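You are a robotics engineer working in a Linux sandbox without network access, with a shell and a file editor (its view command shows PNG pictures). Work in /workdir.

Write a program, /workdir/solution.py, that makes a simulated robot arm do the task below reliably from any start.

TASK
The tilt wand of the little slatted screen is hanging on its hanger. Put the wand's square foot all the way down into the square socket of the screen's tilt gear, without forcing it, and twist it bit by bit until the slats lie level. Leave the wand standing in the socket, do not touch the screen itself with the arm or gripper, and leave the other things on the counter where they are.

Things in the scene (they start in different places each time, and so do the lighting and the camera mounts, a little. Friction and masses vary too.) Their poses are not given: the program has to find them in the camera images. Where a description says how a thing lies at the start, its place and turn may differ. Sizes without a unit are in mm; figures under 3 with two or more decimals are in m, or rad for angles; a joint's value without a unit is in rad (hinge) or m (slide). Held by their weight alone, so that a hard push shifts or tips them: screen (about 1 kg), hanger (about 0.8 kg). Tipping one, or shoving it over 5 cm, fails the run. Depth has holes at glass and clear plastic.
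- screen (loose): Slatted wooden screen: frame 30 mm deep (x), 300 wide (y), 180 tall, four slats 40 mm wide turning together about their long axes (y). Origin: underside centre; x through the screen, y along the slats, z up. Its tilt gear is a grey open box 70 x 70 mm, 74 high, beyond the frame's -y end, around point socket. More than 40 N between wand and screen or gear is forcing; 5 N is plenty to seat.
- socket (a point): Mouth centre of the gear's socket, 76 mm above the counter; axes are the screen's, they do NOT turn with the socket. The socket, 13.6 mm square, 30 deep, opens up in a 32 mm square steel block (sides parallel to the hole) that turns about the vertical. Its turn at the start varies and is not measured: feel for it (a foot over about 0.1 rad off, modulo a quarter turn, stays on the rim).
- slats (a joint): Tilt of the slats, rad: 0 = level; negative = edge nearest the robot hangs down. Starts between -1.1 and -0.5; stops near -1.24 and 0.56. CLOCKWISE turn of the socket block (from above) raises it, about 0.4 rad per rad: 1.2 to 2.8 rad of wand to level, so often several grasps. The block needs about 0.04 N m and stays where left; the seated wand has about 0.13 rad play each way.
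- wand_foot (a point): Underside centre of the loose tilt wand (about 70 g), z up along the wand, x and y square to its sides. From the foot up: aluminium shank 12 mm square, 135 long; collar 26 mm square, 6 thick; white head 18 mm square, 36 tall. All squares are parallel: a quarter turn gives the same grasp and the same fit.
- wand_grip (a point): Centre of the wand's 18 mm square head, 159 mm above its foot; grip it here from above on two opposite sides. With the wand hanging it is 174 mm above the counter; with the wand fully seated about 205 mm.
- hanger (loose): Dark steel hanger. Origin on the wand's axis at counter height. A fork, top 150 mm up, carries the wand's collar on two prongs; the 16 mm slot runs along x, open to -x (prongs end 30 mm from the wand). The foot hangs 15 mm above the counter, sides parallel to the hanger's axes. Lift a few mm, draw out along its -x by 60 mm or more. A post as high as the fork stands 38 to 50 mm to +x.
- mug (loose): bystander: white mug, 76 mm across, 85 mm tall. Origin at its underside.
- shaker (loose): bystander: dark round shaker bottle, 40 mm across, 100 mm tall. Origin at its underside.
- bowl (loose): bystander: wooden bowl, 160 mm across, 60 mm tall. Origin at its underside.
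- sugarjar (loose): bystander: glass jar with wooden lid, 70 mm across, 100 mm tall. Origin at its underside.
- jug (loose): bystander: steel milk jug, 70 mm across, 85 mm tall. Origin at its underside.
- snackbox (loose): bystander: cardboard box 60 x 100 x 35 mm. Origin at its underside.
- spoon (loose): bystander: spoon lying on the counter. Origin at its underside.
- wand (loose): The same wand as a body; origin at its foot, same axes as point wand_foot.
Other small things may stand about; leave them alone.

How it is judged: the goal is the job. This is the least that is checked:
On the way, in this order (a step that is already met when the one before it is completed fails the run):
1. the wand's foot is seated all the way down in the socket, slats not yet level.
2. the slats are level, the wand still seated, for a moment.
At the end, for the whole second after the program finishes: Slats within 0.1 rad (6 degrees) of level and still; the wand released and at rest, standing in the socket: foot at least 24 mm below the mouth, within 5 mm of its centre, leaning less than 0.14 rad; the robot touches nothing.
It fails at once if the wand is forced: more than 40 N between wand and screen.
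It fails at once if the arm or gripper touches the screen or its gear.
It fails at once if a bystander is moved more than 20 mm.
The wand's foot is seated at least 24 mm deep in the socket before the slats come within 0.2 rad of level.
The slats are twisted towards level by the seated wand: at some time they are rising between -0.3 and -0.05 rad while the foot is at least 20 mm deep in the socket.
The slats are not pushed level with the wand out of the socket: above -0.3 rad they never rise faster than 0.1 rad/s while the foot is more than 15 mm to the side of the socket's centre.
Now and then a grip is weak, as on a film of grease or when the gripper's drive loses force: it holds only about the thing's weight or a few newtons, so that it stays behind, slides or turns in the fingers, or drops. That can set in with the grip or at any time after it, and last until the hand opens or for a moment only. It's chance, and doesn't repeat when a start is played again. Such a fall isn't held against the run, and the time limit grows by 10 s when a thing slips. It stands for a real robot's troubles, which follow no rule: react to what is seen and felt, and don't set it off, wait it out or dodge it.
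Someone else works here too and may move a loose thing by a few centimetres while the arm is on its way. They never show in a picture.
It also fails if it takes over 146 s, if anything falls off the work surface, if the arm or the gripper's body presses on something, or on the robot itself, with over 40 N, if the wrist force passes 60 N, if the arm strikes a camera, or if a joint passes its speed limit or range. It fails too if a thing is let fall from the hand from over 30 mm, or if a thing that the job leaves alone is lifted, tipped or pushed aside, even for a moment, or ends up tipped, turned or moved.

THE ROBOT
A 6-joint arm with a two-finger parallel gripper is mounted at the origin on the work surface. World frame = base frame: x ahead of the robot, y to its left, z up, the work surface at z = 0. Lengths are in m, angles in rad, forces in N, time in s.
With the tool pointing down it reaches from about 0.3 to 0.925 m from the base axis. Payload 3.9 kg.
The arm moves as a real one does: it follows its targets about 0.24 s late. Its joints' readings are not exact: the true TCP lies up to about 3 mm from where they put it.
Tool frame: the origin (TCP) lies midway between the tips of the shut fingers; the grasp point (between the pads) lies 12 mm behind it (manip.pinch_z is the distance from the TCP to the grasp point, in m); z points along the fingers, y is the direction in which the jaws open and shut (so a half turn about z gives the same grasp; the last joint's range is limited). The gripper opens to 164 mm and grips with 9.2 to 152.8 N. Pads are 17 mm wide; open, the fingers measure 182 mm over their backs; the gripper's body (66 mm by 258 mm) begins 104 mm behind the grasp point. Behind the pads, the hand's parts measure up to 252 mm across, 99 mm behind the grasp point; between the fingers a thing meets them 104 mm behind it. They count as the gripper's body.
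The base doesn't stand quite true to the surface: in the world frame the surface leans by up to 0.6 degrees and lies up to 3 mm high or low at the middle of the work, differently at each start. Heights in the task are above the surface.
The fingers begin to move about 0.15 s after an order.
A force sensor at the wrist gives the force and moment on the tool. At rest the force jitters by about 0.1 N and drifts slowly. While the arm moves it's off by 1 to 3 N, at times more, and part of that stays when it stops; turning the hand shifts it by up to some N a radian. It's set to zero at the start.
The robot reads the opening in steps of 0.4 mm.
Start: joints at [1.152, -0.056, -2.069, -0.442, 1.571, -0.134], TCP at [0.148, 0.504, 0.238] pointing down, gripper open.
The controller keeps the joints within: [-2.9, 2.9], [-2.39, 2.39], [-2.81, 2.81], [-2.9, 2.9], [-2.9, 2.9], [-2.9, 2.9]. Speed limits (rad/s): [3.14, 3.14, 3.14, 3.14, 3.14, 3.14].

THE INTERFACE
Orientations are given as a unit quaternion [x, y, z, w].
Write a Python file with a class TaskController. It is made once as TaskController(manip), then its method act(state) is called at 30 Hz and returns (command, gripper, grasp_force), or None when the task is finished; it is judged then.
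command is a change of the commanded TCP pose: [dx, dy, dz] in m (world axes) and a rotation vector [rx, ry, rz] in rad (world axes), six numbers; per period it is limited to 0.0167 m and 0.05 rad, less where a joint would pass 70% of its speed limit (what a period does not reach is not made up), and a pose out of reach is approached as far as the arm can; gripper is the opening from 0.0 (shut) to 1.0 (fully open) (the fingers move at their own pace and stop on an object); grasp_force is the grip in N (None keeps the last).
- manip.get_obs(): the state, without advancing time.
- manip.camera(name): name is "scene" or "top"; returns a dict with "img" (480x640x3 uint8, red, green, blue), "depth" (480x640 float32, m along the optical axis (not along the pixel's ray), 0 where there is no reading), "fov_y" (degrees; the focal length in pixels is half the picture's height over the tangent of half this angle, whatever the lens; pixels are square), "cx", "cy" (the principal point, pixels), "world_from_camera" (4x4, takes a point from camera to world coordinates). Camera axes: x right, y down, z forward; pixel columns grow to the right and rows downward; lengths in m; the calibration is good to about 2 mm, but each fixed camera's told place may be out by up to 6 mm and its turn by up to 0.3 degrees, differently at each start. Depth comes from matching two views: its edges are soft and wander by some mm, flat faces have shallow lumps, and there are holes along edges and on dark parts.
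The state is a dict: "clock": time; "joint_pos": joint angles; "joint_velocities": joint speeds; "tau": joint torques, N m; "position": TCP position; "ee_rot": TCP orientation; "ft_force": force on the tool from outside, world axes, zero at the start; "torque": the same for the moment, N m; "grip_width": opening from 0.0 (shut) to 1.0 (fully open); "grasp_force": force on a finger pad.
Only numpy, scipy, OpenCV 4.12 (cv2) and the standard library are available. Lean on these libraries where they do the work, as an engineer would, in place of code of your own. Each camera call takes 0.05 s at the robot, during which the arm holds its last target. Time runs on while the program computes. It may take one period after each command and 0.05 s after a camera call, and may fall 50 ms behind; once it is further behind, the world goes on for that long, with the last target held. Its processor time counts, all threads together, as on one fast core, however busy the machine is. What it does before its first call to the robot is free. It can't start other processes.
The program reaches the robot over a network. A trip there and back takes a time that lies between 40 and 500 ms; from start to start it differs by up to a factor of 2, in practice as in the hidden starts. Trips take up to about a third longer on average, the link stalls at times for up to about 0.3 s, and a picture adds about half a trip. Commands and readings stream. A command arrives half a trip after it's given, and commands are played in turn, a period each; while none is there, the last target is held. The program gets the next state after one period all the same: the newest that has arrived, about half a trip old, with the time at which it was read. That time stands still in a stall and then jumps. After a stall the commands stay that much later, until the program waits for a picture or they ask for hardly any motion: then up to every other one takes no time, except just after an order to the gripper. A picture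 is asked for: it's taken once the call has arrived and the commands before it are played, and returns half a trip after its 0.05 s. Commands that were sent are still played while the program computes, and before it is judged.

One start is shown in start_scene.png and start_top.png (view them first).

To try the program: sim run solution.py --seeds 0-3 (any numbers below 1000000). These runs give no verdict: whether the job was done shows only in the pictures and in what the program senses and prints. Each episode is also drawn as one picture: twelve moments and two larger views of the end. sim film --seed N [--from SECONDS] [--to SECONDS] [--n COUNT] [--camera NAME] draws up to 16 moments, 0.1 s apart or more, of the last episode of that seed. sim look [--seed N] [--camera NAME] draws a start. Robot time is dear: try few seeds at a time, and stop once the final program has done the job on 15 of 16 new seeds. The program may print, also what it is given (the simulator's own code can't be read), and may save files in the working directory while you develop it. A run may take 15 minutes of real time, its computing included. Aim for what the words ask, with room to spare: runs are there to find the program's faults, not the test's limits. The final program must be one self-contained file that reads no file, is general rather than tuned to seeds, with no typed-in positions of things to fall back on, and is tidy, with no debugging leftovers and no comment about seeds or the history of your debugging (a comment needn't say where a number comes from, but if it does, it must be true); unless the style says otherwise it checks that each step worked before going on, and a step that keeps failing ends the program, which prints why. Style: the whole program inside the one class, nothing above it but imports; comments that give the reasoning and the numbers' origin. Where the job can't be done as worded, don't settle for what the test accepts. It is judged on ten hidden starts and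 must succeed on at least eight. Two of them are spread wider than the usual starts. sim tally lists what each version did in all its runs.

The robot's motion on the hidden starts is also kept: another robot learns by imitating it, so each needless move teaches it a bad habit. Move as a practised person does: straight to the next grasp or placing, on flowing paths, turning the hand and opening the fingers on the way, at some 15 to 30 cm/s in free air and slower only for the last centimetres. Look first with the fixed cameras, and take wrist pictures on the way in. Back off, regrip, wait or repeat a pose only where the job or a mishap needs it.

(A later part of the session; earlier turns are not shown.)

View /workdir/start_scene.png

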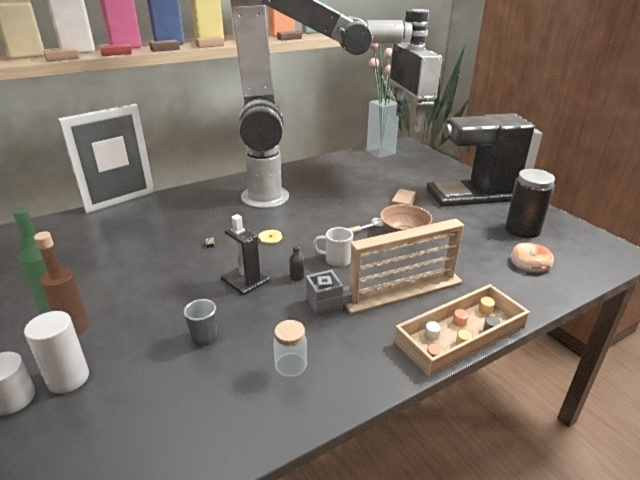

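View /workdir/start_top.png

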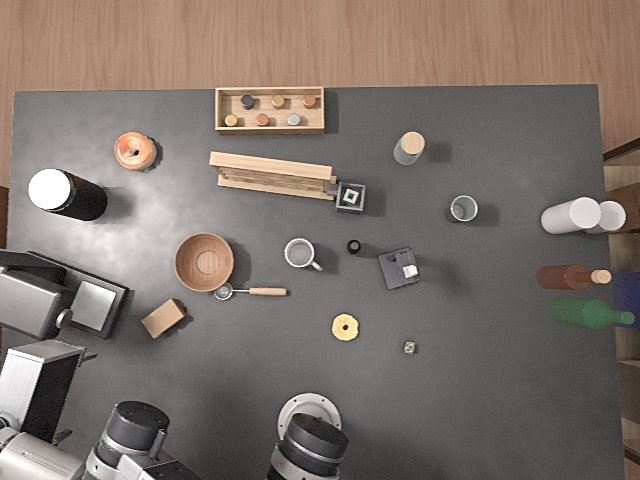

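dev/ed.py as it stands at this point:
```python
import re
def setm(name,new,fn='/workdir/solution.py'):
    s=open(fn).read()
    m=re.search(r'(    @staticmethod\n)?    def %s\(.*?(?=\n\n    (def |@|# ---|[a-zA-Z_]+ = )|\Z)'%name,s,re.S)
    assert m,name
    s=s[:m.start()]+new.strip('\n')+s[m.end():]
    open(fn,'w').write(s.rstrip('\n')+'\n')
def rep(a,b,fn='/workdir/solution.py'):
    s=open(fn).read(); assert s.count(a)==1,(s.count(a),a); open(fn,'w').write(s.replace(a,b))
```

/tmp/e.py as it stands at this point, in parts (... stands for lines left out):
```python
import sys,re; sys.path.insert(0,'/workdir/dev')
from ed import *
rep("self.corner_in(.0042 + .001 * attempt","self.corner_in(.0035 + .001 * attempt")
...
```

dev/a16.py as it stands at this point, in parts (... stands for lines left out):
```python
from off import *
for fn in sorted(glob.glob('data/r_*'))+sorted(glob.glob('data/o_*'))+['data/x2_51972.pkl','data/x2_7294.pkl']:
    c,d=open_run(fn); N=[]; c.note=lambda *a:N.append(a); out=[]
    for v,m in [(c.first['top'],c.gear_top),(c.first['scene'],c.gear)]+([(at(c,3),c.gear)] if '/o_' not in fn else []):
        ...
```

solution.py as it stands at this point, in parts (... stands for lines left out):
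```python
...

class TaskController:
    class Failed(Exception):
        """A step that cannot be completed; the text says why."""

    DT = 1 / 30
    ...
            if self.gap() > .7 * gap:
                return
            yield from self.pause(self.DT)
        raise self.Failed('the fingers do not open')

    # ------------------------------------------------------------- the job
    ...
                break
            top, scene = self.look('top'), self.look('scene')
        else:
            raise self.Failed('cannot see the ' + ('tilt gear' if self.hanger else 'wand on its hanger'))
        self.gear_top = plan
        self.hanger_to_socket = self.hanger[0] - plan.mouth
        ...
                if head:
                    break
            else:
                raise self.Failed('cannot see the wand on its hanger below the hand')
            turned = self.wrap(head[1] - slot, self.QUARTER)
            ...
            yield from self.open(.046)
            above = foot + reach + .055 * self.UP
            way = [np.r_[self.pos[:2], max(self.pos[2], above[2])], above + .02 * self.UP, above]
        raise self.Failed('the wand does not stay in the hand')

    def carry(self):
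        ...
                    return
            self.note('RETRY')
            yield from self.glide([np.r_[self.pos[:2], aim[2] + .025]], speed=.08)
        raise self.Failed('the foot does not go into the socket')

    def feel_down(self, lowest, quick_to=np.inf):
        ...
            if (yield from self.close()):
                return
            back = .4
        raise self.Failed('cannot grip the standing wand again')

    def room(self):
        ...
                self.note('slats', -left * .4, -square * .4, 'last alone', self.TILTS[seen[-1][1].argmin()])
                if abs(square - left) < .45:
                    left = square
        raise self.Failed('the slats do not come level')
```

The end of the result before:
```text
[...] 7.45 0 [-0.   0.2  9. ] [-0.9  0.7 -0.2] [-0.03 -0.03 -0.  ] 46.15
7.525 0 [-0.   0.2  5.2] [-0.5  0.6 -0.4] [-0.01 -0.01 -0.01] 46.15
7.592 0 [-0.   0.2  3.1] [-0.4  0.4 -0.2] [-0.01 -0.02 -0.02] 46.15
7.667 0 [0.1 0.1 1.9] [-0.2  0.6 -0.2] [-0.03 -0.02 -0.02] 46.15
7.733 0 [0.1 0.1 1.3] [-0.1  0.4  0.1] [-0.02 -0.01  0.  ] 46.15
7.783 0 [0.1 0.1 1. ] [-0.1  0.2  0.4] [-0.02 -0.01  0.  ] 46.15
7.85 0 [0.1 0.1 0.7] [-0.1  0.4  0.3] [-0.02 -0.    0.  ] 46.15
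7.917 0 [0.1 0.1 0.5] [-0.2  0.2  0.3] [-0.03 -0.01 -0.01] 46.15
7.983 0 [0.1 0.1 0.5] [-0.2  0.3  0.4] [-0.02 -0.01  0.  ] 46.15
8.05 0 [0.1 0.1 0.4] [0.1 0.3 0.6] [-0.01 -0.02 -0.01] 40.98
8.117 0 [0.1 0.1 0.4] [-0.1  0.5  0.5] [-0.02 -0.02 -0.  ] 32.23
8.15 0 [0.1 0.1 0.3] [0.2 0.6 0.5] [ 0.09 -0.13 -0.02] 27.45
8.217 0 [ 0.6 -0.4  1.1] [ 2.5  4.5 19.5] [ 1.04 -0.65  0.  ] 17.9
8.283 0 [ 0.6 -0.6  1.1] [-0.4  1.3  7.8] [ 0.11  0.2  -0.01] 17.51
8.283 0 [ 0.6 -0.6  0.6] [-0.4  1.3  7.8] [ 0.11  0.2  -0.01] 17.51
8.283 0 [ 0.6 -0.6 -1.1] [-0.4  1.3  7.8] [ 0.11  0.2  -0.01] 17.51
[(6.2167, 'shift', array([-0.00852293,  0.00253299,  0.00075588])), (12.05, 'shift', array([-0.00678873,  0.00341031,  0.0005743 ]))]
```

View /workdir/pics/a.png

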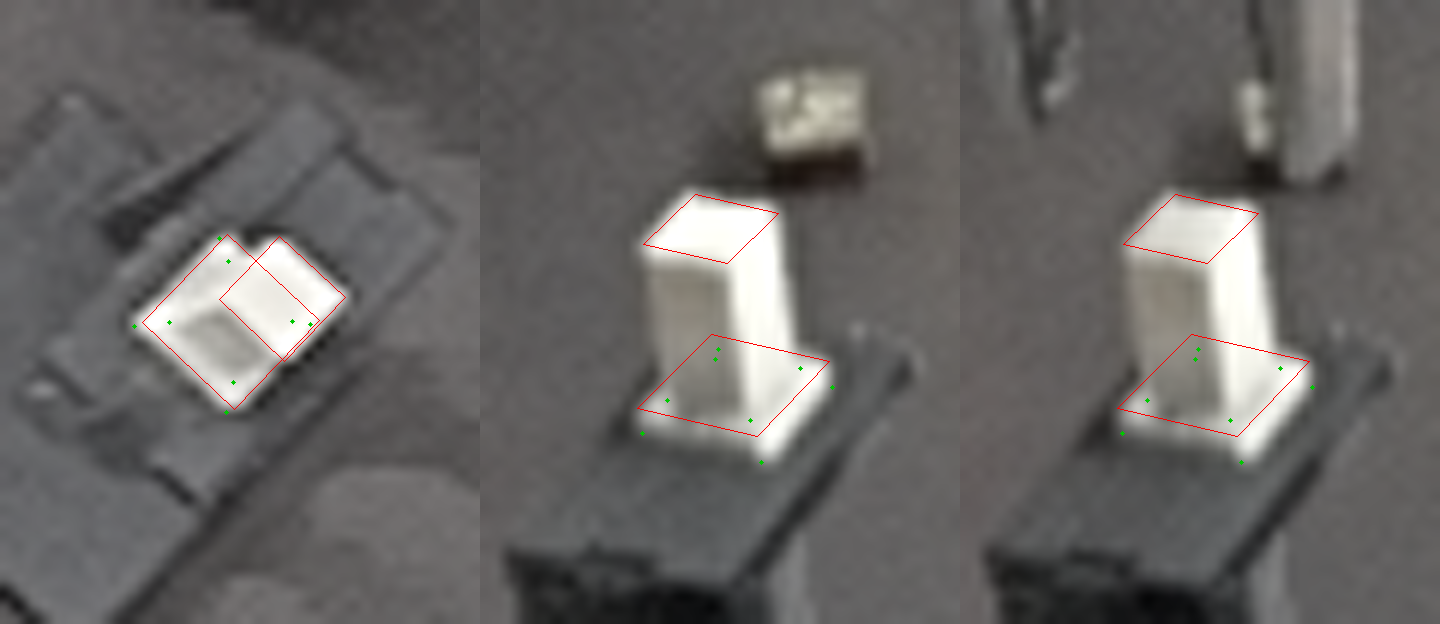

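```bash
cd /workdir; cp solution.py dev/v3.py; cat > solution.py <<'E'
from types import SimpleNamespace

import cv2
import numpy as np
from scipy.interpolate import BSpline
from scipy.ndimage import gaussian_filter1d
from scipy.optimize import least_squares
from scipy.spatial.transform import Rotation
from scipy.special import ndtr


class TaskController:
    """Takes the wand off its hanger, seats it in the socket and twists the slats level.

    The socket leaves 0.8 mm a side and the cameras' told poses are out by ten times that.
    So the hand is measured in the same picture as its target, and touch does the rest.

    All positions are in the counter's frame: the world frame tipped so that z is normal to
    the counter. The hand's frame is the tool frame turned over, so that its z points up.
    The job is a generator that yields one command a period.
    """

    class Failed(Exception):
        """A step that cannot be completed; the text says why."""

    DT = 1 / 30
    QUARTER = np.pi / 2
    UP = np.array([0., 0., 1.])
    FLIP = np.diag([1., -1., -1.])
    SQUARE = np.array([[1, 1, 0], [-1, 1, 0], [-1, -1, 0], [1, -1, 0]]) / 2

    # From the task's description.
    HANG, MOUTH, DEPTH = .015, .076, .030   # hanging foot and socket mouth above the counter; socket depth
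    RATIO, PLAY = .4, .135                  # slat tilt per block turn; the wand's play in the socket
    STROKE = .164                           # full opening of the gripper
    LAST_JOINT = 2.8                        # its limit, less 0.1 rad

    # Measured on the things and on the robot, in pictures and by touch.
    SOCKET_AT = np.array([-.030, -.210, 0.])    # the socket's axis in the screen's frame
    SLATS = .0365 + .037 * np.arange(4)         # heights of the slats' axes
    PANEL_X, PANEL_WIDTH, PANEL_Z = .0308, .2394, (.135, .253)  # dark panel on the gripper's body
    LEVER = .44                                 # from the wrist sensor to the held wand's foot

    GRIP = .156      # grasp point above the foot: on the head, fingertips just clear of the collar
    SQUEEZE = 50.    # firm enough that dragging the foot does not swing the wand in the pads
    WIDE = .13       # fingers this far apart miss the head even if it has been moved by 4 cm
    HOVER = .025     # the foot's height over the mouth for a look: it leaves the block in view
    TILTS = np.arange(-1.3, .01, .02)   # slat tilts tried against a picture

    def __init__(self, manip):
        cv2.setNumThreads(1)
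        self.manip = manip
        self.jaws = 1.
        self.steps = self.job()

    def act(self, state):
        self.state = state
        try:
            return next(self.steps), self.jaws, self.SQUEEZE
        except self.Failed as why:
            print('Stopped:', why)
        except StopIteration:
            print('Done: the slats are level and the wand stands in the socket.')
        return None

    # ------------------------------------------------------------------------------ the job

    def job(self):
        self.survey()
        yield from self.fetch()
        view = yield from self.seat()
        yield from self.level(view)
        yield from self.open(.05)
        yield from self.glide([self.pos + .07 * self.UP], speed=.2)

    def survey(self):
        """Find the counter, the wand and the socket before the arm gets in the top camera's way."""
        self.first = {name: self.picture(name) for name in ('top', 'scene')}
        self.lean = self.tilt_to(np.mean([self.set_on_counter(v) for v in self.first.values()], 0))
        top, scene = self.first.values()
        for _ in range(3):
            things = list(self.tall_things(top))
            self.hanger, plan = self.find_hanger(top, things), self.find_screen(top, things)
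            self.gear = plan and self.find_gear(scene, plan.mouth, plan.yaw, .03)
            if self.hanger and self.gear:
                break
            top, scene = self.look('top'), self.look('scene')
        else:
            raise self.Failed('cannot see the ' + ('tilt gear' if self.hanger else 'wand on its hanger'))
        # Places are kept as the scene camera sees them, as only it can watch the hand at work.
        # The top camera sees the block face on, so it has most of the say on its turn.
        self.gear.turn = plan.turn + .25 * self.wrap(self.gear.turn - plan.turn, self.QUARTER)
        self.gear.yaw = (self.gear.yaw + plan.yaw) / 2
        self.wand_by_top = self.hanger[0] - plan.mouth + self.gear.mouth
        self.shift = np.zeros(3)    # a place as the scene camera sees it, less the same as the robot reads it
        self.pos, R = self.hand()
        self.sent = self.lean @ R @ self.FLIP
        self.yaw, self.pitch = np.arctan2(R[1, 0], R[0, 0]), 0.

    def socket_yaw(self):
        """The hand's yaw for seating: square to the block, its panel showing to the scene camera,
        and if possible with room in the last joint for the whole twist."""
        x, y, _ = mouth = self.gear.mouth
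        twist = self.to_square(1.3) + self.PLAY
        base = np.arctan2(y, x) - np.arcsin(.07 / np.hypot(x, y))   # the wrist is 70 mm off the arm's plane
        options = [a for a in self.gear.turn + np.arange(-4, 5) * self.QUARTER if self.facing(mouth, a) < .95]
        return min(options, key=lambda a: self.facing(mouth, a) + (base - a + twist > self.LAST_JOINT))

    def fetch(self):
        """Grip the head and carry the wand to above the socket."""
        foot, slot = self.hanger
        reach = (self.GRIP - self.manip.pinch_z) * self.UP
        # The less the hand turns between hanger and socket, the more the sighting errors cancel.
        yaw = min(slot + np.arange(-4, 5) * self.QUARTER,
                  key=lambda a: abs(a - self.socket_yaw()) + 9 * (self.facing(foot, a) > .9))
        mid = (self.pos + foot)[:2] / 2
        way = [np.r_[mid * max(1, .45 / np.hypot(*mid)), .3]]   # well clear of the base and over the screen
        for _ in range(4):
            # Stop 15 mm short, more than the first look can be out, with the head between the fingers.
            self.jaws = self.WIDE / self.STROKE
            yield from self.glide(way + [foot + reach + z * self.UP for z in (.11, .015)], yaw)
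            for _ in range(3):
                view = yield from self.rest_and_look()
                head = self.sight_hand(view) and self.find_head(view, foot + self.shift, slot)
                if head:
                    break
            else:
                raise self.Failed('the wand is not to be seen on its hanger')
            drift, turned = head[0] - self.wand_by_top, self.wrap(head[1] - slot, self.QUARTER)
            moved = np.linalg.norm(drift) > .008
            if moved or abs(turned) > .18:      # otherwise the top camera's yaw is the better one
                slot, yaw = slot + turned, yaw + turned
            # Two more estimates of the shift at the socket: this one, and by way of the top camera.
            self.shifts = [self.shift] if moved else [self.shift, self.shift - drift]
            foot = head[0] - self.shift
            yield from self.glide([self.pos + foot + reach - self.hand()[0]], yaw, speed=.1)
            if (yield from self.close()):
                tcp, R = self.hand()
                self.held = R.T @ (foot - tcp) * [1, 0, 1]      # the foot in the hand; the jaws centre it in y
                if (yield from self.until(self.carry(foot, slot), lambda: self.gap() < .014)):
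                    return
            print('The wand did not stay in the hand; trying again.')
            yield from self.open(self.WIDE)
            way = [np.r_[self.pos[:2], max(self.pos[2], .27)]]
        raise self.Failed('the wand does not stay in the hand')

    def carry(self, foot, slot):
        """Up, out of the slot and across. The foot passes 4 cm over the tallest bystander,
        or over the fork if the way to the socket leads back past it."""
        yaw = self.socket_yaw()
        above = self.gear.mouth - self.shift + self.HOVER * self.UP - self.axes(yaw) @ self.held
        out = (self.pos - .075 * self.rz(slot)[:, 0])[:2]
        fork = foot + np.mgrid[-.03:.051:.01, -.02:.021:.02, 0:1].reshape(3, -1).T @ self.rz(slot).T
        for height in (.14, .185):
            z = height - self.held[2]
            way = [self.pos + .05 * self.UP, np.r_[out, z - .03], np.r_[.7 * out + .3 * above[:2], z + .005],
                   np.r_[above[:2], z], above]
            beyond_slot = self.curve(way)[80:, None, :2]
            if np.linalg.norm(beyond_slot - fork[:, :2], axis=2).min() > .028:
                break
        yield from self.glide(way, yaw, speed=.25, turning=(.25, .95))

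    def seat(self):
        """Put the foot on the socket's bottom; returns the picture that confirms it."""
        for attempt in range(5):
            view = yield from self.rest_and_look()
            if self.gap() < .014:
                raise self.Failed('the wand has fallen from the hand')
            if self.facing(self.pos, self.yaw) < 1.1:
                self.sight_hand(view)
            if not self.track_gear(view):
                continue
            self.slack = self.pos - self.hand()[0]      # what the servos leave between order and reading
            aside, slipped = self.check_hold(view)
            # Each estimate of the shift is good to about 1.2 mm and their mean to about 0.8 mm.
            # After a slip or a miss only what is seen now counts.
            shift = np.mean([self.shift + aside] + ([] if slipped or attempt else self.shifts), 0)
            rim = self.gear.mouth - np.r_[shift[:2], self.shift[2]]
            # A block's turn that was seen wrong keeps the foot on the rim, so later tries vary it.
            yaw = self.yaw + self.wrap(self.gear.turn + (0, 0, .07, -.07, 0)[attempt] - self.yaw, self.QUARTER)
            aim = rim + self.slack - self.axes(yaw) @ self.held
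            doubt = .005 if slipped else .002           # how far off the foot's height may be
            self.tare()
            yield from self.glide([np.r_[aim[:2], max(self.pos[2], aim[2] + self.HOVER)],
                                   aim + (doubt + .01) * self.UP, aim + doubt * self.UP], yaw, speed=.08)
            top, inside = rim[2], True
            if (yield from self.feel_down(top - doubt)):
                top = self.foot()[2]
                inside = yield from self.corner_in(.0035 + .001 * attempt, attempt)
            # A weak grip lets the wand ride up 5 mm, to its collar, while the foot is still on the
            # rim: go fast only when deeper than that.
            bottom = top - self.DEPTH
            if (inside and not (yield from self.feel_down(top - doubt - .0045, .0036))
                    and (yield from self.feel_down(bottom - doubt - .005, quick_to=bottom + doubt))
                    and self.foot()[2] < bottom + doubt + .002):
                # The floor beside the block is as deep as the socket, so touch alone is no proof.
                view = yield from self.rest_and_look(settle=False)
                if self.track_gear(view) and self.in_socket():
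                    return view
            # Next time the hand stands a quarter turn on, so that a swing of the wand that pointed
            # at the camera shows.
            print('The foot missed the socket; trying again.')
            yaw = self.socket_yaw() + (0 if attempt % 2 else self.QUARTER)
            hover = self.gear.mouth - self.shift + self.HOVER * self.UP - self.axes(yaw) @ self.held
            lifted = np.r_[self.pos[:2], hover[2]]
            yield from self.glide([lifted], speed=.1)
            yield from self.glide([hover], yaw, speed=.1)
        raise self.Failed('the foot does not go into the socket')

    def in_socket(self):
        return np.hypot(*(self.foot() + self.shift - self.gear.mouth)[:2]) < .012

    def feel_down(self, lowest, creep=.0022, quick_to=np.inf):
        """Lower the foot until it touches (True) or reaches `lowest` (False).

        Order and reading are up to 0.85 s apart and the arm yields 1 mm to 8.5 N, so a touch at
        the usual creep peaks near 15 N. Above `quick_to` nothing is expected and it goes faster."""
        speed = creep
        while self.foot()[2] > lowest:
            if self.load()[2] > 2.5:
                yield self.command(np.r_[self.pos[:2], self.hand()[0][2]])
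                return True
            free = max((self.pos + self.axes() @ self.held)[2] - quick_to, 0)
            speed = np.clip(min(speed + .06 * self.DT, np.sqrt(.1 * free)), creep, .025)
            yield self.command(self.pos + self.give_way() - speed * self.DT * self.UP)
        return False

    def corner_in(self, stroke, which):
        """The foot is on the rim. Tip the wand so that one corner dips into the hole, and drag it
        towards the hole's corner: the walls guide it until it drops. Then stand it upright."""
        start, top = self.pos + self.axes() @ self.held, self.foot()[2]
        away = self.gear.yaw - self.QUARTER     # the first try leans the hand away from the screen
        corner = self.rz(away + self.wrap(self.yaw + np.pi / 4 - away, self.QUARTER) + which * self.QUARTER)[:, 0]
        tip = .1 * corner                       # dips the corner by over 0.5 mm, yet the foot still fits
        back = np.r_[(start - stroke * corner)[:2], top - .001]     # presses with about 6 N
        for s in self.ease(1.1):
            yield self.steer(start + s * (back - start) + .0025 * np.sin(np.pi * s) * self.UP, s * tip)
        # The foot trails by about 2 mm; the wait at the end lets the readings catch up.
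        drag = np.arange(0, 2 * stroke + .002, .0035 * self.DT)
        for travel in np.r_[np.zeros(6), drag, np.full(30, drag[-1])]:
            aim = back + travel * corner
            yield self.steer(aim, tip)
            if travel > .002 and self.foot()[2] < top - .00045 and self.load()[2] < 2.5:
                break
        else:
            for s in self.ease(.6):
                yield self.steer(aim + .003 * s * self.UP, (1 - s) * tip)
            return False
        hole = self.foot() + self.slack + .0005 * corner
        for s in self.ease(1.):
            xy = (aim + (hole - aim) * min(3 * s, 1))[:2]
            yield self.steer(np.r_[xy, max(aim[2] - .004 * s, self.foot()[2] - .0025)], (1 - s) * tip)
        return True

    def to_square(self, least):
        """The smallest clockwise turn of at least `least` that stands the block square in its box."""
        return (self.gear.turn - self.gear.yaw - least) % self.QUARTER + least

    def level(self, closed_start):
        """Twist bit by bit, with a look after each bit.

        The slats' tilt is seen best when they are a third of a radian past edge-on to the camera;
        at level they overlap. So it is measured there, to about 0.04 rad. The gear is built so that
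        the block stands square in its box at level, which refines a measurement that agrees with it."""
        seen = [(0, self.slat_misfit(closed_start))]
        eye = self.slat_strips(closed_start)[2]
        best_seen = (np.arctan2(eye[2] - self.SLATS.mean(), eye[0]) - .33) / self.RATIO
        turned, left = 0, self.to_square(1.1)   # the least the task allows, so as not to overshoot
        for bits in range(10):
            if bits and left + self.PLAY > self.room():
                yield from self.regrip(self.QUARTER * np.ceil((left + self.PLAY - self.room()) / self.QUARTER))
            bit = left - best_seen if left > best_seen + .2 else left
            bit, view = yield from self.twist(min(bit, self.room() - self.PLAY))
            turned, left = turned + bit, left - bit
            if self.track_gear(view) and not self.in_socket():
                raise self.Failed('the wand has left the socket')
            misfit = self.slat_misfit(view)
            if abs(left) < .03:
                # If this was the square before the right one, the camera looks straight through.
                edge_on = misfit[(self.TILTS > -.9) & (self.TILTS < -.35)].min() < misfit[self.TILTS > -.25].min()
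                if not (edge_on and self.openness(view, closed_start) > .72):
                    return
                seen, left = [(turned, misfit)], self.QUARTER
            elif abs(left - best_seen) < .2:
                # One picture cannot tell the two sides of edge-on apart; with the earlier ones it can.
                seen.append((turned, misfit))
                cost = sum(np.interp(self.TILTS - self.RATIO * (turned - t), self.TILTS, m, left=9) for t, m in seen)
                left = -self.TILTS[cost.argmin()] / self.RATIO
                square = self.to_square(left - self.QUARTER / 2)
                print(f'Slats seen at {-self.RATIO * left:.2f} rad; by the block {-self.RATIO * square:.2f} rad.')
                if abs(square - left) < .45:
                    left = square
        raise self.Failed('the slats do not come level')

    def twist(self, angle):
        """Turn the block clockwise and look; returns the turn that was made, and the picture."""
        start = self.yaw
        turn = -angle - np.sign(angle) * self.PLAY - self.wrap(self.yaw - self.gear.turn, self.QUARTER)
        yield from self.until(self.swivel(turn, .8, True), lambda: not self.holding())
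        view = yield from self.rest_and_look(settle=False)
        if not self.holding():
            # A square head can only turn in the pads by prising them apart: the gap tells how far.
            print('The head turned in the fingers; gripping it afresh.')
            lag = np.pi / 4 - np.arccos(np.clip(self.gap() / .018 / np.sqrt(2), np.sqrt(.5), 1))
            yield from self.regrip(np.sign(angle) * lag)
        made = angle * (1 - np.clip((self.yaw - start - turn) / angle, 0, 1))
        self.gear.turn -= made
        return made, view

    def room(self):
        """How far the last joint can still turn the hand clockwise, once it has caught up."""
        R = self.hand()[1]
        behind = self.wrap(np.arctan2(R[1, 0], R[0, 0]) - self.yaw, 2 * np.pi)
        return self.LAST_JOINT - self.state['joint_pos'][5] - behind

    def regrip(self, back):
        """Let the wand stand, turn the hand back around it and grip it again."""
        for _ in range(3):
            yield from self.open(.056)
            yield from self.swivel(back, 1.3, False)
            yield from self.pause(.25)
            if (yield from self.close()):
                return
            back = .4   # the pads met the head's corners
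        raise self.Failed('cannot grip the standing wand again')

    # ------------------------------------------------------------------- sensing on the robot

    def hand(self):
        """The TCP and the hand's axes as the robot reads them."""
        R = Rotation.from_quat(self.state['ee_rot']).as_matrix() @ self.FLIP
        return self.lean.T @ self.state['position'], self.lean.T @ R

    def foot(self):
        tcp, R = self.hand()
        return tcp + R @ self.held

    def gap(self):
        return self.state['grip_width'] * self.STROKE

    def holding(self):
        """The pads lie flat on the 18 mm head."""
        return .0165 < self.gap() < .0192

    def tare(self):
        self.zero = self.state['ft_force'], self.state['torque']

    def load(self):
        """Force on the foot. Sideways it is taken from the moment, which is far less noisy."""
        m = self.state['torque'] - self.zero[1]
        return np.array([-m[1] / self.LEVER, m[0] / self.LEVER, (self.state['ft_force'] - self.zero[0])[2]])

    def give_way(self):
        """One period's yielding to a sideways force, slow enough to be stable with the delay."""
        return np.clip(self.load() * [.0004, .0004, 0], -.003, .003) * self.DT

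    # --------------------------------------------------------------------------------- moving

    def axes(self, yaw=None):
        """The hand's ordered axes; the pitch makes up for a wand that has swung in the pads."""
        return self.rz(self.yaw if yaw is None else yaw) @ self.ry(self.pitch)

    def command(self, pos, yaw=None, tip=np.eye(3)):
        """The change that takes the ordered pose to this one."""
        if yaw is not None:
            self.yaw = yaw
        R = self.lean @ tip @ self.axes() @ self.FLIP
        change = np.r_[self.lean @ (pos - self.pos), Rotation.from_matrix(R @ self.sent.T).as_rotvec()]
        self.pos, self.sent = np.array(pos), R
        return change

    def steer(self, foot, lean):
        """Order the foot's place, with the wand leaning along the vector `lean`."""
        tip = self.tilt_to(lean)
        return self.command(foot - tip @ self.axes() @ self.held, tip=tip)

    def ease(self, seconds):
        return np.sin(np.linspace(0, self.QUARTER, round(seconds / self.DT) + 1)[1:]) ** 2

    def pause(self, seconds):
        for _ in range(round(seconds / self.DT)):
            yield np.zeros(6)

    def curve(self, way):
        """A path from here to the last of `way` that rounds the points between."""
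        way = np.vstack([self.pos, way])
        degree = min(len(way) - 1, 2)
        knots = np.r_[[0] * degree, np.linspace(0, 1, len(way) - degree + 1), [1] * degree]
        return BSpline(knots, way, degree)(np.linspace(0, 1, 200))

    def glide(self, way, yaw=None, speed=.28, turning=(0, 1)):
        """Follow the curve, turning over the share `turning` of it. The limits are 0.6 m/s2 along
        the path, 1 m/s2 in bends and 1.2 rad/s, all inside what a command may ask."""
        path = self.curve(way)
        ds = np.linalg.norm(np.diff(path, axis=0), axis=1) + 1e-7
        arc = np.r_[0, np.cumsum(ds)]
        s = np.clip((arc / arc[-1] - turning[0]) / (turning[1] - turning[0]), 0, 1)
        yaws = self.yaw + s * s * (3 - 2 * s) * (0 if yaw is None else yaw - self.yaw)
        bend = np.linalg.norm(np.gradient(np.diff(path, axis=0) / ds[:, None], axis=0), axis=1) / ds
        v = np.minimum(np.minimum(speed, (bend + 1e-6) ** -.5), 1.2 * ds / (abs(np.diff(yaws)) + 1e-9))
        mid = arc[1:] - ds / 2
        v = np.sqrt((np.r_[0, v, 0] ** 2 + 2 * .6 * abs(mid[:, None] - np.r_[0, mid, arc[-1]])).min(1))
        time = np.r_[0, np.cumsum(ds / v)]
        done = np.interp(np.arange(-.13, time[-1] + .16, self.DT), time, arc)
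        for d in np.r_[gaussian_filter1d(done, 2, mode='nearest', truncate=2)[1:-1], arc[-1]]:
            yield self.command(np.array([np.interp(d, arc, axis) for axis in path.T]), np.interp(d, arc, yaws))

    def swivel(self, angle, speed, yielding):
        """Turn the hand about the wand's axis."""
        count = int((abs(angle) / speed + .4) / self.DT)
        t = (np.arange(count) + .5) * self.DT
        pace = np.sin(self.QUARTER * np.clip(np.minimum(t, t[::-1]) / .4, 0, 1)) ** 2
        for step in pace / pace.sum() * angle:
            swing = (self.axes() - self.axes(self.yaw + step)) @ self.held
            yield self.command(self.pos + swing + yielding * self.give_way(), self.yaw + step)

    def until(self, motion, stop):
        """Run a motion to its end (True), or brake as soon as `stop` says so (False)."""
        for step in motion:
            yield step
            if stop():
                for share in np.linspace(1, 0, 8)[1:-1]:
                    yield self.command(self.pos + share * self.lean.T @ step[:3], self.yaw + share * step[5])
                return False
        return True

    def close(self):
        """Shut the fingers; True once they hold the head flat, with the ordered force."""
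        self.jaws = 0.
        steady, last = 0, self.gap()
        for _ in range(round(3 / self.DT)):
            yield from self.pause(self.DT)
            steady = steady + 1 if self.gap() < .03 and abs(self.gap() - last) < .0005 else 0
            last = self.gap()
            if steady >= 2 and self.state['grasp_force'] > .5 * self.SQUEEZE:
                return self.holding()
        return False

    def open(self, gap):
        self.jaws = gap / self.STROKE
        for _ in range(round(3 / self.DT)):
            if self.gap() > .035:   # clear of the head's corners
                return
            yield from self.pause(self.DT)
        raise self.Failed('the fingers do not open')

    def rest_and_look(self, settle=True):
        """A scene picture. With `settle` the hand is at rest in it, so that the reading that
        follows the picture holds for the picture too."""
        yield from self.pause(.3)
        for _ in range(round(1.5 / self.DT) * settle):
            if np.linalg.norm(self.hand()[0] - self.pos) < .003:
                break
            yield from self.pause(self.DT)
        return self.look('scene')

    # ------------------------------------------------------------------------------- geometry

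    @staticmethod
    def rz(a):
        c, s = np.cos(a), np.sin(a)
        return np.array([[c, -s, 0], [s, c, 0], [0, 0, 1.]])

    @staticmethod
    def ry(a):
        c, s = np.cos(a), np.sin(a)
        return np.array([[c, 0, s], [0, 1., 0], [-s, 0, c]])

    @staticmethod
    def wrap(a, period):
        return (a + period / 2) % period - period / 2

    def tilt_to(self, normal):
        """The small rotation that leans the vertical towards `normal`."""
        return Rotation.from_rotvec(np.cross(self.UP, normal)).as_matrix()

    def facing(self, pos, yaw):
        """The angle between the hand's x axis, which its panel faces along, and the scene camera."""
        dx, dy, _ = self.first['scene'].t - pos
        return abs(yaw - np.arctan2(dy, dx))

    # -------------------------------------------------------------------------------- cameras

    def picture(self, name):
        raw = self.manip.camera(name)
        self.state = self.manip.get_obs()
        T = raw['world_from_camera']
        rgb = cv2.GaussianBlur(raw['img'].astype(np.float32), (0, 0), .6)   # softens jagged, sharpened edges
        return SimpleNamespace(R=T[:3, :3], t=T[:3, 3], f=240 / np.tan(np.radians(raw['fov_y']) / 2),
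                               c=np.array([raw['cx'], raw['cy']]), depth=raw['depth'], rgb=rgb,
                               grey=cv2.cvtColor(rgb, cv2.COLOR_RGB2GRAY))

    def look(self, name):
        """A picture with the camera's pose in the counter's frame."""
        view = self.picture(name)
        view.R, view.t = self.first[name].R, self.first[name].t
        return view

    def set_on_counter(self, view):
        """Move the camera's pose so that the counter it sees is z = 0; returns the counter's normal.
        The heights in the task then fix a thing's range far better than its own depth does."""
        sparse = np.zeros(view.depth.shape, bool)
        sparse[::3, ::3] = True
        P, _ = self.points(view, sparse)
        P = P[(abs(P[:, 2]) < .03) & (P[:, 0] > .15) & (np.hypot(P[:, 0], P[:, 1]) < .9)]
        A = np.c_[P[:, :2], np.ones(len(P))]
        plane = np.array([0, 0, np.median(P[:, 2])])
        for band in (.012, .008, .005, .004, .004):     # down to twice the depth's lumps
            on = abs(A @ plane - P[:, 2]) < band
            plane = np.linalg.lstsq(A[on], P[on, 2], rcond=None)[0]
        normal = np.r_[-plane[:2], 1]
        lean = self.tilt_to(normal)
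        view.R, view.t = lean.T @ view.R, lean.T @ (view.t - plane[2] * self.UP)
        return normal

    @staticmethod
    def project(view, P):
        Q = (P - view.t) @ view.R
        return Q[..., :2] / Q[..., 2:] * view.f + view.c

    @staticmethod
    def rays(view, px):
        return (px - view.c) / view.f @ view.R[:, :2].T + view.R[:, 2]

    def at_height(self, view, px, z):
        ray = self.rays(view, px)
        return view.t + ray * (z - view.t[2]) / ray[2]

    def points(self, view, where):
        r, c = np.nonzero(where & (view.depth > 0))
        return view.t + self.rays(view, np.c_[c, r]) * view.depth[r, c, None], (r, c)

    def sample(self, view, image, P):
        uv = self.project(view, P).astype(np.float32)
        return cv2.remap(image, uv[..., 0], uv[..., 1], cv2.INTER_LINEAR)

    def region(self, view, P, pad=0):
        """The pixels within `pad` of the points' outline."""
        mask = np.zeros(view.depth.shape, np.uint8)
        cv2.fillConvexPoly(mask, cv2.convexHull(np.round(self.project(view, P)).astype(np.int32)), 1)
        return cv2.dilate(mask, np.ones((2 * pad + 1,) * 2, np.uint8)) > 0

    def prism(self, origin, R, side, z0, z1):
        """The corners of an upright box, the lower four first."""
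        return origin + np.vstack([self.SQUARE * np.r_[side * np.ones(2), 0] + z * self.UP for z in (z0, z1)]) @ R.T

    # Things are only 5 to 30 pixels wide and the light varies. So a pose is found by drawing the
    # thing's faces with soft edges, letting each take the shade that suits the picture best, and
    # moving the drawing until the least is left over.

    @staticmethod
    def cover(px, corners):
        """How much of each pixel a quadrilateral covers, under the camera's blur."""
        edge = corners[[1, 2, 3, 0]] - corners
        n = edge[:, ::-1] * [-1, 1] / (np.hypot(*edge.T)[:, None] + 1e-9)
        n *= np.sign(((corners.mean(0) - corners) * n).sum())
        return ndtr((px @ n.T - (corners * n).sum(1)) / .8).prod(1)

    def faces(self, view, px, box):
        """The cover of a box's top and then of each side that shows."""
        uv = self.project(view, box)
        out = [self.cover(px, uv[4:])]
        for i, j in ((0, 1), (1, 2), (2, 3), (3, 0)):
            mid = (box[i] + box[j]) / 2
            if (mid - box[:4].mean(0)) @ (view.t - mid) > 0:
                out.append(self.cover(px, uv[[i, j, j + 4, i + 4]]))
        return out

    @staticmethod
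    def stack(*parts):
        """The faces of parts listed from front to back, each hidden by those before it."""
        clear, layers = 1, []
        for part in parts:
            layers += [face * clear for face in part]
            clear = clear * (1 - np.minimum(sum(part), 1))
        return layers

    @staticmethod
    def misfit(layers, seen):
        B = np.column_stack(layers)
        return (B @ np.linalg.solve(B.T @ B + 1e-3 * np.eye(B.shape[1]), B.T @ seen) - seen).ravel()

    @staticmethod
    def refine(residual, start, scale):
        return least_squares(residual, start, x_scale=scale, xtol=1e-3, ftol=1e-3, max_nfev=15)

    def backdrop(self, px):
        """Eight sectors about the pixels' middle, to stand for whatever lies behind a thing."""
        u, v = ((px - px.mean(0)) / px.std(0)).T
        return [np.maximum(1 - abs(self.wrap(np.arctan2(v, u) * 4 / np.pi - k, 8)), 0) for k in range(8)]

    # ------------------------------------------------------------------------- finding things

    def tall_things(self, view):
        """What stands as high as the fork or the screen, seen from above."""
        P, at = self.points(view, view.depth < view.t[2] - .05)
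        cloud = np.zeros(view.depth.shape + (3,))
        cloud[at] = P
        tall = ((cloud[..., 2] > .125) & (cloud[..., 2] < .23)).astype(np.uint8)
        count, label, stats, _ = cv2.connectedComponentsWithStats(
            cv2.morphologyEx(tall, cv2.MORPH_CLOSE, np.ones((3, 3))))
        for k in range(1, count):
            if 100 < stats[k, cv2.CC_STAT_AREA] < 5000:
                r, c = np.nonzero(label == k)
                height = np.median(cloud[r, c, 2])
                top = cloud[r, c][abs(cloud[r, c, 2] - height) < .012, :2]
                if len(top) > 50:
                    spread, axes = np.linalg.eigh(np.cov(top.T))
                    width, length = np.sqrt(12 * abs(spread))   # of the rectangle with that spread
                    yield SimpleNamespace(centre=np.r_[top.mean(0), 0], height=height, width=width, length=length,
                                          along=axes[:, 1], px=np.c_[c, r], grey=view.grey[r, c])

    def find_hanger(self, view, things):
        """The hanging foot and the hanger's yaw: a dark fork with a white head towards its open end."""
        found = []
        for t in things:
            dark, light = np.percentile(t.grey, [40, 95])
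            if abs(t.height - .15) < .012 and .045 < t.length < .12 and t.width < .07 and light > 1.3 * dark:
                white = t.px[t.grey > (dark + light) / 2].mean(0)
                foot = self.at_height(view, white, self.HANG + .155) - .155 * self.UP
                dx, dy, _ = t.centre - foot
                foot, yaw, error = self.fit_head(view, foot, np.arctan2(dy, dx))
                dx, dy, _ = t.centre - foot
                to_post = np.arctan2(dy, dx)
                found.append((error, foot, to_post + self.wrap(yaw - to_post, self.QUARTER)))
        error, foot, yaw = min(found, key=lambda f: f[0], default=(1, None, None))
        return (foot, yaw) if error < .45 else None

    def find_screen(self, view, things):
        """The gear at the -y end of the screen's top rail."""
        for t in things:
            if abs(t.height - .178) < .012 and abs(t.length - .3) < .04 and t.width < .05:
                y = t.along * np.sign(t.along[1])
                yaw = np.arctan2(-y[0], y[1])
                gear = self.find_gear(view, t.centre + self.rz(yaw) @ self.SOCKET_AT + self.MOUTH * self.UP, yaw, .025)
                if gear:
                    return gear
        return None

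    def find_gear(self, view, guess, yaw, reach, hidden=None):
        """The socket's mouth, the screen's yaw and the block's turn, within `reach` of a guess."""
        # Coarse: a bright rim and block around a dark well, at the right depth, in a 2 mm plan view.
        grid = np.arange(-reach - .04, reach + .0401, .002)
        plan = np.stack(np.meshgrid(grid, grid, [0.], indexing='ij'), -1)[:, :, 0]
        ring = np.maximum(*np.meshgrid(*[abs(np.arange(-40, 41, 2))] * 2))
        drawn = cv2.GaussianBlur(((ring > 28) & (ring < 36) | (ring < 14)).astype(np.float32), (0, 0), 1)
        use = ((ring > 20) & (ring < 36) | (ring > 6) & (ring < 14)).astype(np.float32)
        found = []
        for a in yaw + np.array([0, -.15, .15, -.3, .3]):
            P = guess + plan @ self.rz(a).T
            score = cv2.matchTemplate(self.sample(view, view.grey, P), drawn, cv2.TM_CCOEFF_NORMED, mask=use)
            solid = abs(self.sample(view, view.depth, P) - (P - view.t) @ view.R[:, 2]) < .035
            score = np.nan_to_num(score, posinf=0) * cv2.blur(solid.astype(np.float32), (31, 31))[20:-20, 20:-20]
            i, j = np.unravel_index(score.argmax(), score.shape)
            found.append((score[i, j], P[i + 20, j + 20], a))
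        match, centre, yaw = max(found, key=lambda f: f[0])
        if match < .36:     # other places on the counter score up to about 0.3
            return None
        inside = self.region(view, centre + self.SQUARE * .078 @ self.rz(yaw).T)
        r, c = np.nonzero(inside if hidden is None else inside & ~hidden)
        px, seen = np.c_[c, r].astype(float), view.grey[r, c]
        u, v = (px - px.mean(0)).T / 20

        def residual(p):
            squares = (.071, -.002, p[2]), (.057, -.002, p[2]), (.033, 0, p[3]), (.0136, 0, p[3])
            box, well, block, hole = (
                self.cover(px, self.project(view, centre + [p[0], p[1], z] + self.SQUARE * side @ self.rz(a).T))
                for side, z, a in squares)
            out, moat = 1 - box, well - block
            return self.misfit([out, out * u, out * v, box, moat, moat * u, moat * v, block, hole], seen)

        turn = min(np.arange(0, self.QUARTER, .2), key=lambda a: np.std(residual([0, 0, yaw, a])))
        x, y, yaw, turn = self.refine(residual, [0, 0, yaw, turn], [.001, .001, .03, .05]).x
        return SimpleNamespace(mouth=centre + [x, y, 0], yaw=yaw, turn=turn)

    def track_gear(self, view):
        """Find the gear again, behind the held wand, in case the screen has been moved."""
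        wand = self.prism(self.foot() + self.shift, self.rz(self.yaw), .013, 0, .14)
        wand[:, 2] = np.maximum(wand[:, 2], self.MOUTH)
        gear = self.find_gear(view, self.gear.mouth, self.gear.yaw, .06, self.region(view, wand, 2))
        if gear:
            if np.linalg.norm(gear.mouth - self.gear.mouth) > .006:
                print('The screen has been moved.')
                self.gear.turn += gear.yaw - self.gear.yaw
                self.gear.yaw = gear.yaw
            self.gear.mouth = gear.mouth
        return bool(gear)

    def head_faces(self, view, px, foot, R):
        return (self.faces(view, px, self.prism(foot, R, .018, .141, .177)),
                self.faces(view, px, self.prism(foot, R, .026, .135, .141)))

    def fit_head(self, view, foot, yaw):
        """Refine a hanging wand's foot and yaw; the error is the share of the contrast left over."""
        R = self.rz(yaw)
        outline = np.vstack([self.prism(foot, R, .026, .135, .135), self.prism(foot, R, .018, .177, .177)])
        r, c = np.nonzero(self.region(view, outline, 2))
        px, seen = np.c_[c, r].astype(float), view.rgb[r, c]
        behind = self.backdrop(px)

        def residual(p):
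            head, collar = self.head_faces(view, px, foot + [p[0], p[1], 0], self.rz(p[2]))
            return self.misfit(self.stack(head, [collar[0], sum(collar[1:])], behind), seen)

        yaw = min(yaw + np.array([0, -.25, .25]), key=lambda a: np.std(residual([0, 0, a])))
        fit = self.refine(residual, [0, 0, yaw], [.001, .001, .05])
        return foot + [*fit.x[:2], 0], fit.x[2], np.std(fit.fun) / np.std(seen)

    def find_head(self, view, foot, yaw):
        """The hanging wand in the scene camera: first the fork by its depth, then the white head on it."""
        for reach in (.09, .05):
            P, _ = self.points(view, self.region(view, self.prism(foot, np.eye(3), 2 * reach, .12, .15)))
            P = P[(abs(P[:, 2] - .15) < .009) & (np.hypot(*(P - foot)[:, :2].T) < reach)]
            if len(P) < 60:
                return None
            fork = np.median(P, 0)
            foot = np.r_[fork[:2], self.HANG]
        foot = foot - .02 * self.rz(yaw)[:, 0]      # the part of the fork that shows lies towards the post
        middle = self.project(view, foot + .156 * self.UP)
        u, v = np.round(middle).astype(int)
        px = np.mgrid[v - 18:v + 19, u - 12:u + 13][::-1].reshape(2, -1).T
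        head, collar = self.head_faces(view, px, foot, self.rz(yaw))
        layers = np.array(self.stack([head[0], sum(head[1:])], [collar[0], sum(collar[1:])]), np.float32)
        drawn = (np.float32([1, .6, 1, .6]) @ layers).reshape(37, 25)       # tops catch more light than sides
        use = cv2.dilate((drawn > .3).astype(np.float32), np.ones((7, 7)))
        white = view.rgb[v - 28:v + 29, u - 22:u + 23].min(2)
        _, match, _, (du, dv) = cv2.minMaxLoc(cv2.matchTemplate(white, drawn, cv2.TM_CCOEFF_NORMED, mask=use))
        foot = self.at_height(view, middle + [du - 10, dv - 10], self.HANG + .156) - .156 * self.UP
        foot, yaw, error = self.fit_head(view, foot, yaw)
        return (foot, yaw) if match > .55 and error < .6 else None

    def sight_hand(self, view):
        """Update the shift from the dark panel on the gripper's body: its range from the depth,
        its place across the view from its four edges against the bright frame."""
        tcp, R = self.hand()
        z0, z1 = self.PANEL_Z
        inner = [[self.PANEL_X, y, z] for y in (-.095, .095) for z in (z0 + .025, z1 - .025)]
        P, _ = self.points(view, self.region(view, tcp + self.shift + inner @ R.T))
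        x = np.sort((P - tcp) @ R[:, 0])
        x = x[abs(x - self.PANEL_X) < .03]
        if len(x) < 100:
            return False
        x = x[len(x) // 5:-len(x) // 5].mean()
        step = .0005
        ys, zs = np.arange(-.15, .15, step), np.arange(z0 - .03, z1 + .03, step)
        grid = np.stack(np.meshgrid([x + .0017], ys, zs, indexing='ij'), -1)[0]     # the frame stands proud
        face = self.sample(view, view.grey, tcp + grid @ R.T)
        offset = [x - self.PANEL_X]
        for profile, along, size in ((face[:, 100:-100].mean(1), ys, self.PANEL_WIDTH),
                                     (face[100:-100].mean(0), zs, z1 - z0)):
            slope = gaussian_filter1d(np.gradient(np.log(profile + 20)), 2)
            span = round(size / step)
            first = np.argmax(np.minimum(-slope[:-span], slope[span:]))
            edges = []
            for k, sign in ((first, -1), (first + span, 1)):
                near = slice(max(k - 6, 0), k + 7)
                weight = np.maximum(sign * slope[near] - .5 * (sign * slope[near]).max(), 0)
                if weight.sum() == 0:
                    return False
                edges.append(np.average(along[near], weights=weight))
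            if abs(edges[1] - edges[0] - size) > .005:
                return False
            offset.append(np.mean(edges) - along.mean())
        self.shift = R @ offset
        return True

    def check_hold(self, view):
        """See how the wand sits in the fingers, and allow for it if it has swung or slid.
        Returns how far the shank is seen beside its expected place, and whether it has slipped."""
        tcp, R = self.hand()
        pivot = np.array([self.held[0], 0, .015])   # middle of the pads' hold on the head
        aside, swing = self.sight_shank(view, self.foot() + self.shift, R)
        if swing:
            self.held = pivot + self.ry(swing) @ (self.held - pivot)
        slide = self.sight_collar(view, tcp + self.shift + aside, R, R @ self.ry(swing - self.pitch))
        self.held = self.held - slide * self.ry(swing - self.pitch)[:, 2]
        if swing or slide:
            print(f'The wand has swung {swing:.2f} rad and slid {1000 * slide:.0f} mm in the fingers.')
        self.swing = swing
        return aside, bool(swing or slide)

    def sight_shank(self, view, foot, R):
        """Follow the shank's three long edges: its offset across the view, and its swing about
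        the pads' normal if a slanted line fits clearly better than an upright one."""
        wand = R @ self.ry(-self.pitch)
        toward = (view.t - foot) * [1, 1, 0]
        toward /= np.linalg.norm(toward)
        across = np.cross(self.UP, toward)
        corners = self.SQUARE * .012 @ wand.T
        edges = (corners @ across).min(), corners[np.argmax(corners @ toward)] @ across, (corners @ across).max()
        step, half = .00025, 56
        s = np.arange(-200 - half, 201 + half) * step
        heights = np.arange(.014, .12, .01)
        h = (heights[:, None] + np.linspace(-.004, .004, 5)).ravel()
        strips = self.sample(view, view.rgb, foot + h[:, None, None] * wand[:, 2] + s[:, None] * across)
        strips = strips.reshape(len(heights), 5, -1, 3).mean(1)
        window = np.arange(-half, half + 1) * step
        steps = np.linalg.qr(np.column_stack([np.ones(len(window))] + [ndtr((window - e) / .0018) for e in edges]))[0]
        seen = np.lib.stride_tricks.sliding_window_view(strips, len(window), axis=1)
        total = seen.var(3).sum(2)
        explained = ((seen @ steps[:, 1:]) ** 2).sum((2, 3)) / len(window)
        match = np.log((total + 30) / (total - explained + 30))
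        offsets, slants = np.arange(-16, 17) * step, np.arange(-60, 61) * .005
        score = np.mean([np.interp(offsets[:, None] + slants * (.16 - z), s[half:-half], m)
                         for z, m in zip(heights, match)], 0)
        upright = score[:, 60]
        i, j = np.unravel_index(score[8:-8].argmax(), (len(offsets) - 16, len(slants)))
        shows = -R[:, 0] @ across   # the foot's move across the view, per swing and length
        if abs(shows) > .25 and abs(slants[j]) > .017 and score[i + 8, j] > upright.max() + .25:
            return offsets[i + 8] * across, np.arctan(slants[j] / shows)
        return offsets[upright.argmax()] * across, 0.

    def sight_collar(self, view, tcp, R, wand):
        """How far head and collar have slid down between the fingers; 0 unless that is clear."""
        foot = tcp + R @ self.held
        r, c = np.nonzero(self.region(view, self.prism(foot, wand, .026, .095, .177), 2))
        px, seen = np.c_[c, r].astype(float), view.rgb[r, c]
        behind = self.backdrop(px)
        side = np.sign((view.t - tcp) @ R[:, 1]) * .0125 * R[:, 1]
        near, far = (self.faces(view, px, self.prism(tcp + y, R, [.017, .007], 0, .07))[1:] for y in (side, -side))
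        slides, errors = np.arange(-.004, .029, .002), []
        for slide in slides:
            o = foot - slide * wand[:, 2]
            head, collar = self.head_faces(view, px, o, wand)
            shank = self.faces(view, px, self.prism(o, wand, .012, .05, .135))[1:]
            errors.append(np.std(self.misfit(self.stack(near, head, far, collar, shank, behind), seen)))
        errors = np.array(errors)
        return slides[errors.argmin()] if errors.min() < .9 * errors[slides < .003].min() else 0.

    def slat_strips(self, view):
        """Ten upright profiles through the slats' plane, as brightness and (weighted more, since
        shadows leave it alone) the wood's warm colour; their heights; the camera in the screen's frame."""
        R = self.rz(self.gear.yaw)
        origin = self.gear.mouth - R @ self.SOCKET_AT - self.MOUTH * self.UP
        ys, zs = np.linspace(-.112, .1, 60), np.arange(.035, .147, .001)
        rgb = self.sample(view, view.rgb, origin + ys[:, None, None] * R[:, 1] + zs[:, None] * self.UP)
        return rgb.reshape(10, 6, -1, 3).mean(1) @ [[.2, 1.5], [.2, 0], [.2, -1.5]], zs, (view.t - origin) @ R

    def slat_misfit(self, view):
        """For each of TILTS, how badly bands of that width fit. The bands may sit 5 mm high or low."""
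        strips, zs, eye = self.slat_strips(view)
        seen = np.hstack(np.concatenate([strips[:, k:len(zs) - 14 + k] for k in range(2, 13)]))
        z = zs[7:-7]
        across, thick = np.array([[-1, -1, 1, 1], [-1, 1, -1, 1]]) * [[.02], [.0015]]
        cost = []
        for a in self.TILTS:
            x = across * np.cos(a) + thick * np.sin(a)
            h = self.SLATS[:, None] - across * np.sin(a) + thick * np.cos(a)
            h = eye[2] + (h - eye[2]) * eye[0] / (eye[0] - x)
            low, high = h.min(1), np.minimum(h.max(1), np.r_[h.min(1)[1:] - .0005, 1])
            above_low, above_high = (ndtr((z - e[:, None]) / .0035) for e in (low, high))
            wood, gaps = above_low - above_high, above_high[:-1] - above_low[1:]
            shading = (wood * (z - self.SLATS[:, None])).sum(0) / .02
            error = self.misfit([*wood, *gaps, shading], seen).reshape(len(z), 11, 10, 2)
            cost.append(np.log((error ** 2).mean((0, 3)) + 3).mean(1).min())
        return np.array(cost)

    def openness(self, view, before):
        """1 if the lines between the slats show what they did in `before`, 0 if they show wood."""
        now, zs, _ = self.slat_strips(view)
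        gaps = np.searchsorted(zs, (self.SLATS[1:] + self.SLATS[:-1]) / 2)
        wood = now[:, np.searchsorted(zs, self.SLATS[1:3])].mean(1, keepdims=True)
        behind = self.slat_strips(before)[0][:, gaps] - wood
        return ((now[:, gaps] - wood) * behind).sum() / (behind ** 2).sum()
E
sed -i 's/closed_start/at_start/g' solution.py
python3 - <<'E'
import sys; sys.path.insert(0,'/workdir/dev')
from ed import *
rep("""            aside, slipped = self.check_hold(view)
""","""            aside, slipped = yield from self.check_hold(view)
""")
setm('check_hold','''
    def check_hold(self, view):
        """See how the wand sits in the fingers; allow for a slide, and stand it upright after a swing.
        Returns how far the shank is seen beside its expected place, and whether it has slipped."""
        tcp, R = self.hand()
        aside, swing = self.sight_shank(view, self.foot() + self.shift, R)
        pivot = np.array([self.held[0], 0, .015])   # middle of the pads' hold on the head
        self.held = pivot + self.ry(swing) @ (self.held - pivot)
        wand = self.ry(swing - self.pitch)
        slide = self.sight_collar(view, tcp + self.shift + aside, R, R @ wand)
        self.held = self.held - slide * wand[:, 2]
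        if swing or slide:
            print(f'The wand has swung {swing:.2f} rad and slid {1000 * slide:.0f} mm in the fingers.')
            pos, pitch = self.pos, self.pitch
            for s in self.ease(.5 + 1.5 * abs(swing)):
                self.pitch = pitch - s * swing
                yield self.command(pos + s * slide * self.UP)
        return aside, bool(swing or slide)
''')
E
cat > dev/a19.py <<'E'
from off import *
for fn in sorted(glob.glob('data/r_*'))+sorted(glob.glob('data/inj_*'))+['data/x2_51972.pkl','data/x2_7294.pkl']:
    c,d=open_run(fn); V=d['pics'][3]['vars']; out=[]
    v=at(c,2); h=c.find_head(v,*c.hanger)
    v=at(c,3); c.sight_hand(v); c.held=V['held']+[0,0,.002]; c.yaw=V['yaw']; tcp,R=c.hand(); t=time.time()
    a,sw=c.sight_shank(v,c.foot()+c.shift,R); sl=c.sight_collar(v,tcp+c.shift+a,R,R); t=time.time()-t; out+=[h is not None,np.linalg.norm(a)*1e3,sw,sl,'| fake slide']
    H=c.held.copy()
    for s in(.004,.006,.01,.02): c.held=H+[0,0,s]; out.append(c.sight_collar(v,tcp+c.shift+a,R,R))
    out.append('| fake swing f=%.2f'%c.facing(tcp,c.yaw))
    for s in(.04,-.08,.2):
        p=np.array([0,0,.015]); c.held=p+c.ry(-s)@(H-p); c.pitch=s; out.append(round(c.sight_shank(v,c.foot()+c.shift,R)[1],3))
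    c.held=H; c.pitch=0
    out.append('| gear')
    for i in range(4,min(len(d['pics']),7)):
        v=at(c,i); c.yaw=d['pics'][i]['vars']['yaw']; m=c.gear.mouth.copy(); ok=c.track_gear(v); out.append('%d:%.1f'%(ok,np.linalg.norm(c.gear.mouth-m)*1e3))
    pr(fn[5:-4].ljust(10),*out)
print(t)
E
python3 dev/a19.py
```

```text
r_2856     True 1.75 0 0 | fake slide 0 0 0.008 0.018 | fake swing f=0.05 0 0 0 | gear 1:0.1 1:1.1 1:1.3
r_4243     True 1.5 0 0 | fake slide 0 0.004 0.008 0.018 | fake swing f=0.53 0.049 -0.07 0.199 | gear 1:0.6 1:1.0
r_63052    True 0.75 0 0 | fake slide 0 0 0.008 0.018 | fake swing f=0.45 0 -0.117 0.178 | gear 1:0.3 1:1.4
r_6675     True 1.25 0 0 | fake slide 0 0 0.008 0.018 | fake swing f=0.76 0 -0.073 0.195 | gear 1:0.5 1:0.7
r_70686    True 1 0 0 | fake slide 0 0.004 0.008 0.018 | fake swing f=0.38 0.066 -0.054 0.228 | gear 1:0.2 1:1.4
The screen has been moved.
r_72321    True 0.75 0 0 | fake slide 0 0.006 0.01 0.02 | fake swing f=0.05 0 0 0 | gear 1:6.2 1:0.6
r_75162    True 0.5 0 0 | fake slide 0.004 0.006 0.01 0.02 | fake swing f=0.33 0 0 0 | gear 1:0.5 1:2.0
r_78488    True 2 0 0 | fake slide 0 0 0.01 0.02 | fake swing f=0.39 -0.472 -0.54 0.189 | gear 1:4.1 1:3.7
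The screen has been moved.
r_79306    True 0.75 0 0 | fake slide 0.004 0.006 0.01 0.02 | fake swing f=0.11 0 0 0 | gear 1:26.8 1:0.1
r_80091    True 0.25 0 0 | fake slide 0 0 0.01 0.02 | fake swing f=0.30 0 0 0.213 | gear 1:0.8 1:1.6 1:2.0
r_85832    True 0 0 0 | fake slide 0 0 0 0.02 | fake swing f=0.39 0.053 -0.067 0.191 | gear 1:1.4 1:1.3
r_86359    True 0.5 0 0 | fake slide 0 0 0.01 0.02 | fake swing f=0.92 0.056 -0.063 0.206 | gear 1:0.1 1:2.1 1:1.2
r_87415    True 1.75 0 0 | fake slide 0 0 0.01 0.02 | fake swing f=0.76 0.029 -0.095 0.182 | gear 1:1.4 1:1.2
r_97484    True 1.5 0 0 | fake slide 0 0 0 0.018 | fake swing f=0.30 0 0 0 | gear 1:0.0 1:2.9 1:0.8
r_99741    True 0.5 0 0 | fake slide 0 0 0.01 0.02 | fake swing f=0.40 0 -0.089 0 | gear 1:1.3
inj_66218  True 0.75 0 0 | fake slide 0.004 0.006 0.01 0.02 | fake swing f=0.70 0.046 -0.078 0.193 | gear 1:3.4 1:1.1
inj_71078  True 0 0 0 | fake slide 0 0 0.01 0.02 | fake swing f=0.23 0 0 0 | gear 1:3.8 1:0.7
inj_73967  True 0.25 0 0 | fake slide 0 0 0 0.02 | fake swing f=0.18 0 0 0 | gear 1:3.3 1:1.5
inj_96295  True 1 0 0 | fake slide 0 0.006 0.01 0.02 | fake swing f=0.01 0 0 0 | gear 1:0.5 1:0.4 1:0.5
x2_51972   True 1.75 0 0 | fake slide 0 0.006 0.01 0.02 | fake swing f=0.60 0.062 -0.063 0.214 | gear 1:0.7 1:0.8 1:0.3
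x2_7294    True 0.25 0 0 | fake slide 0 0 0.008 0.018 | fake swing f=0.40 0 -0.078 0.209 | gear 1:0.1 1:0.3 1:0.8
0.07797980308532715
```

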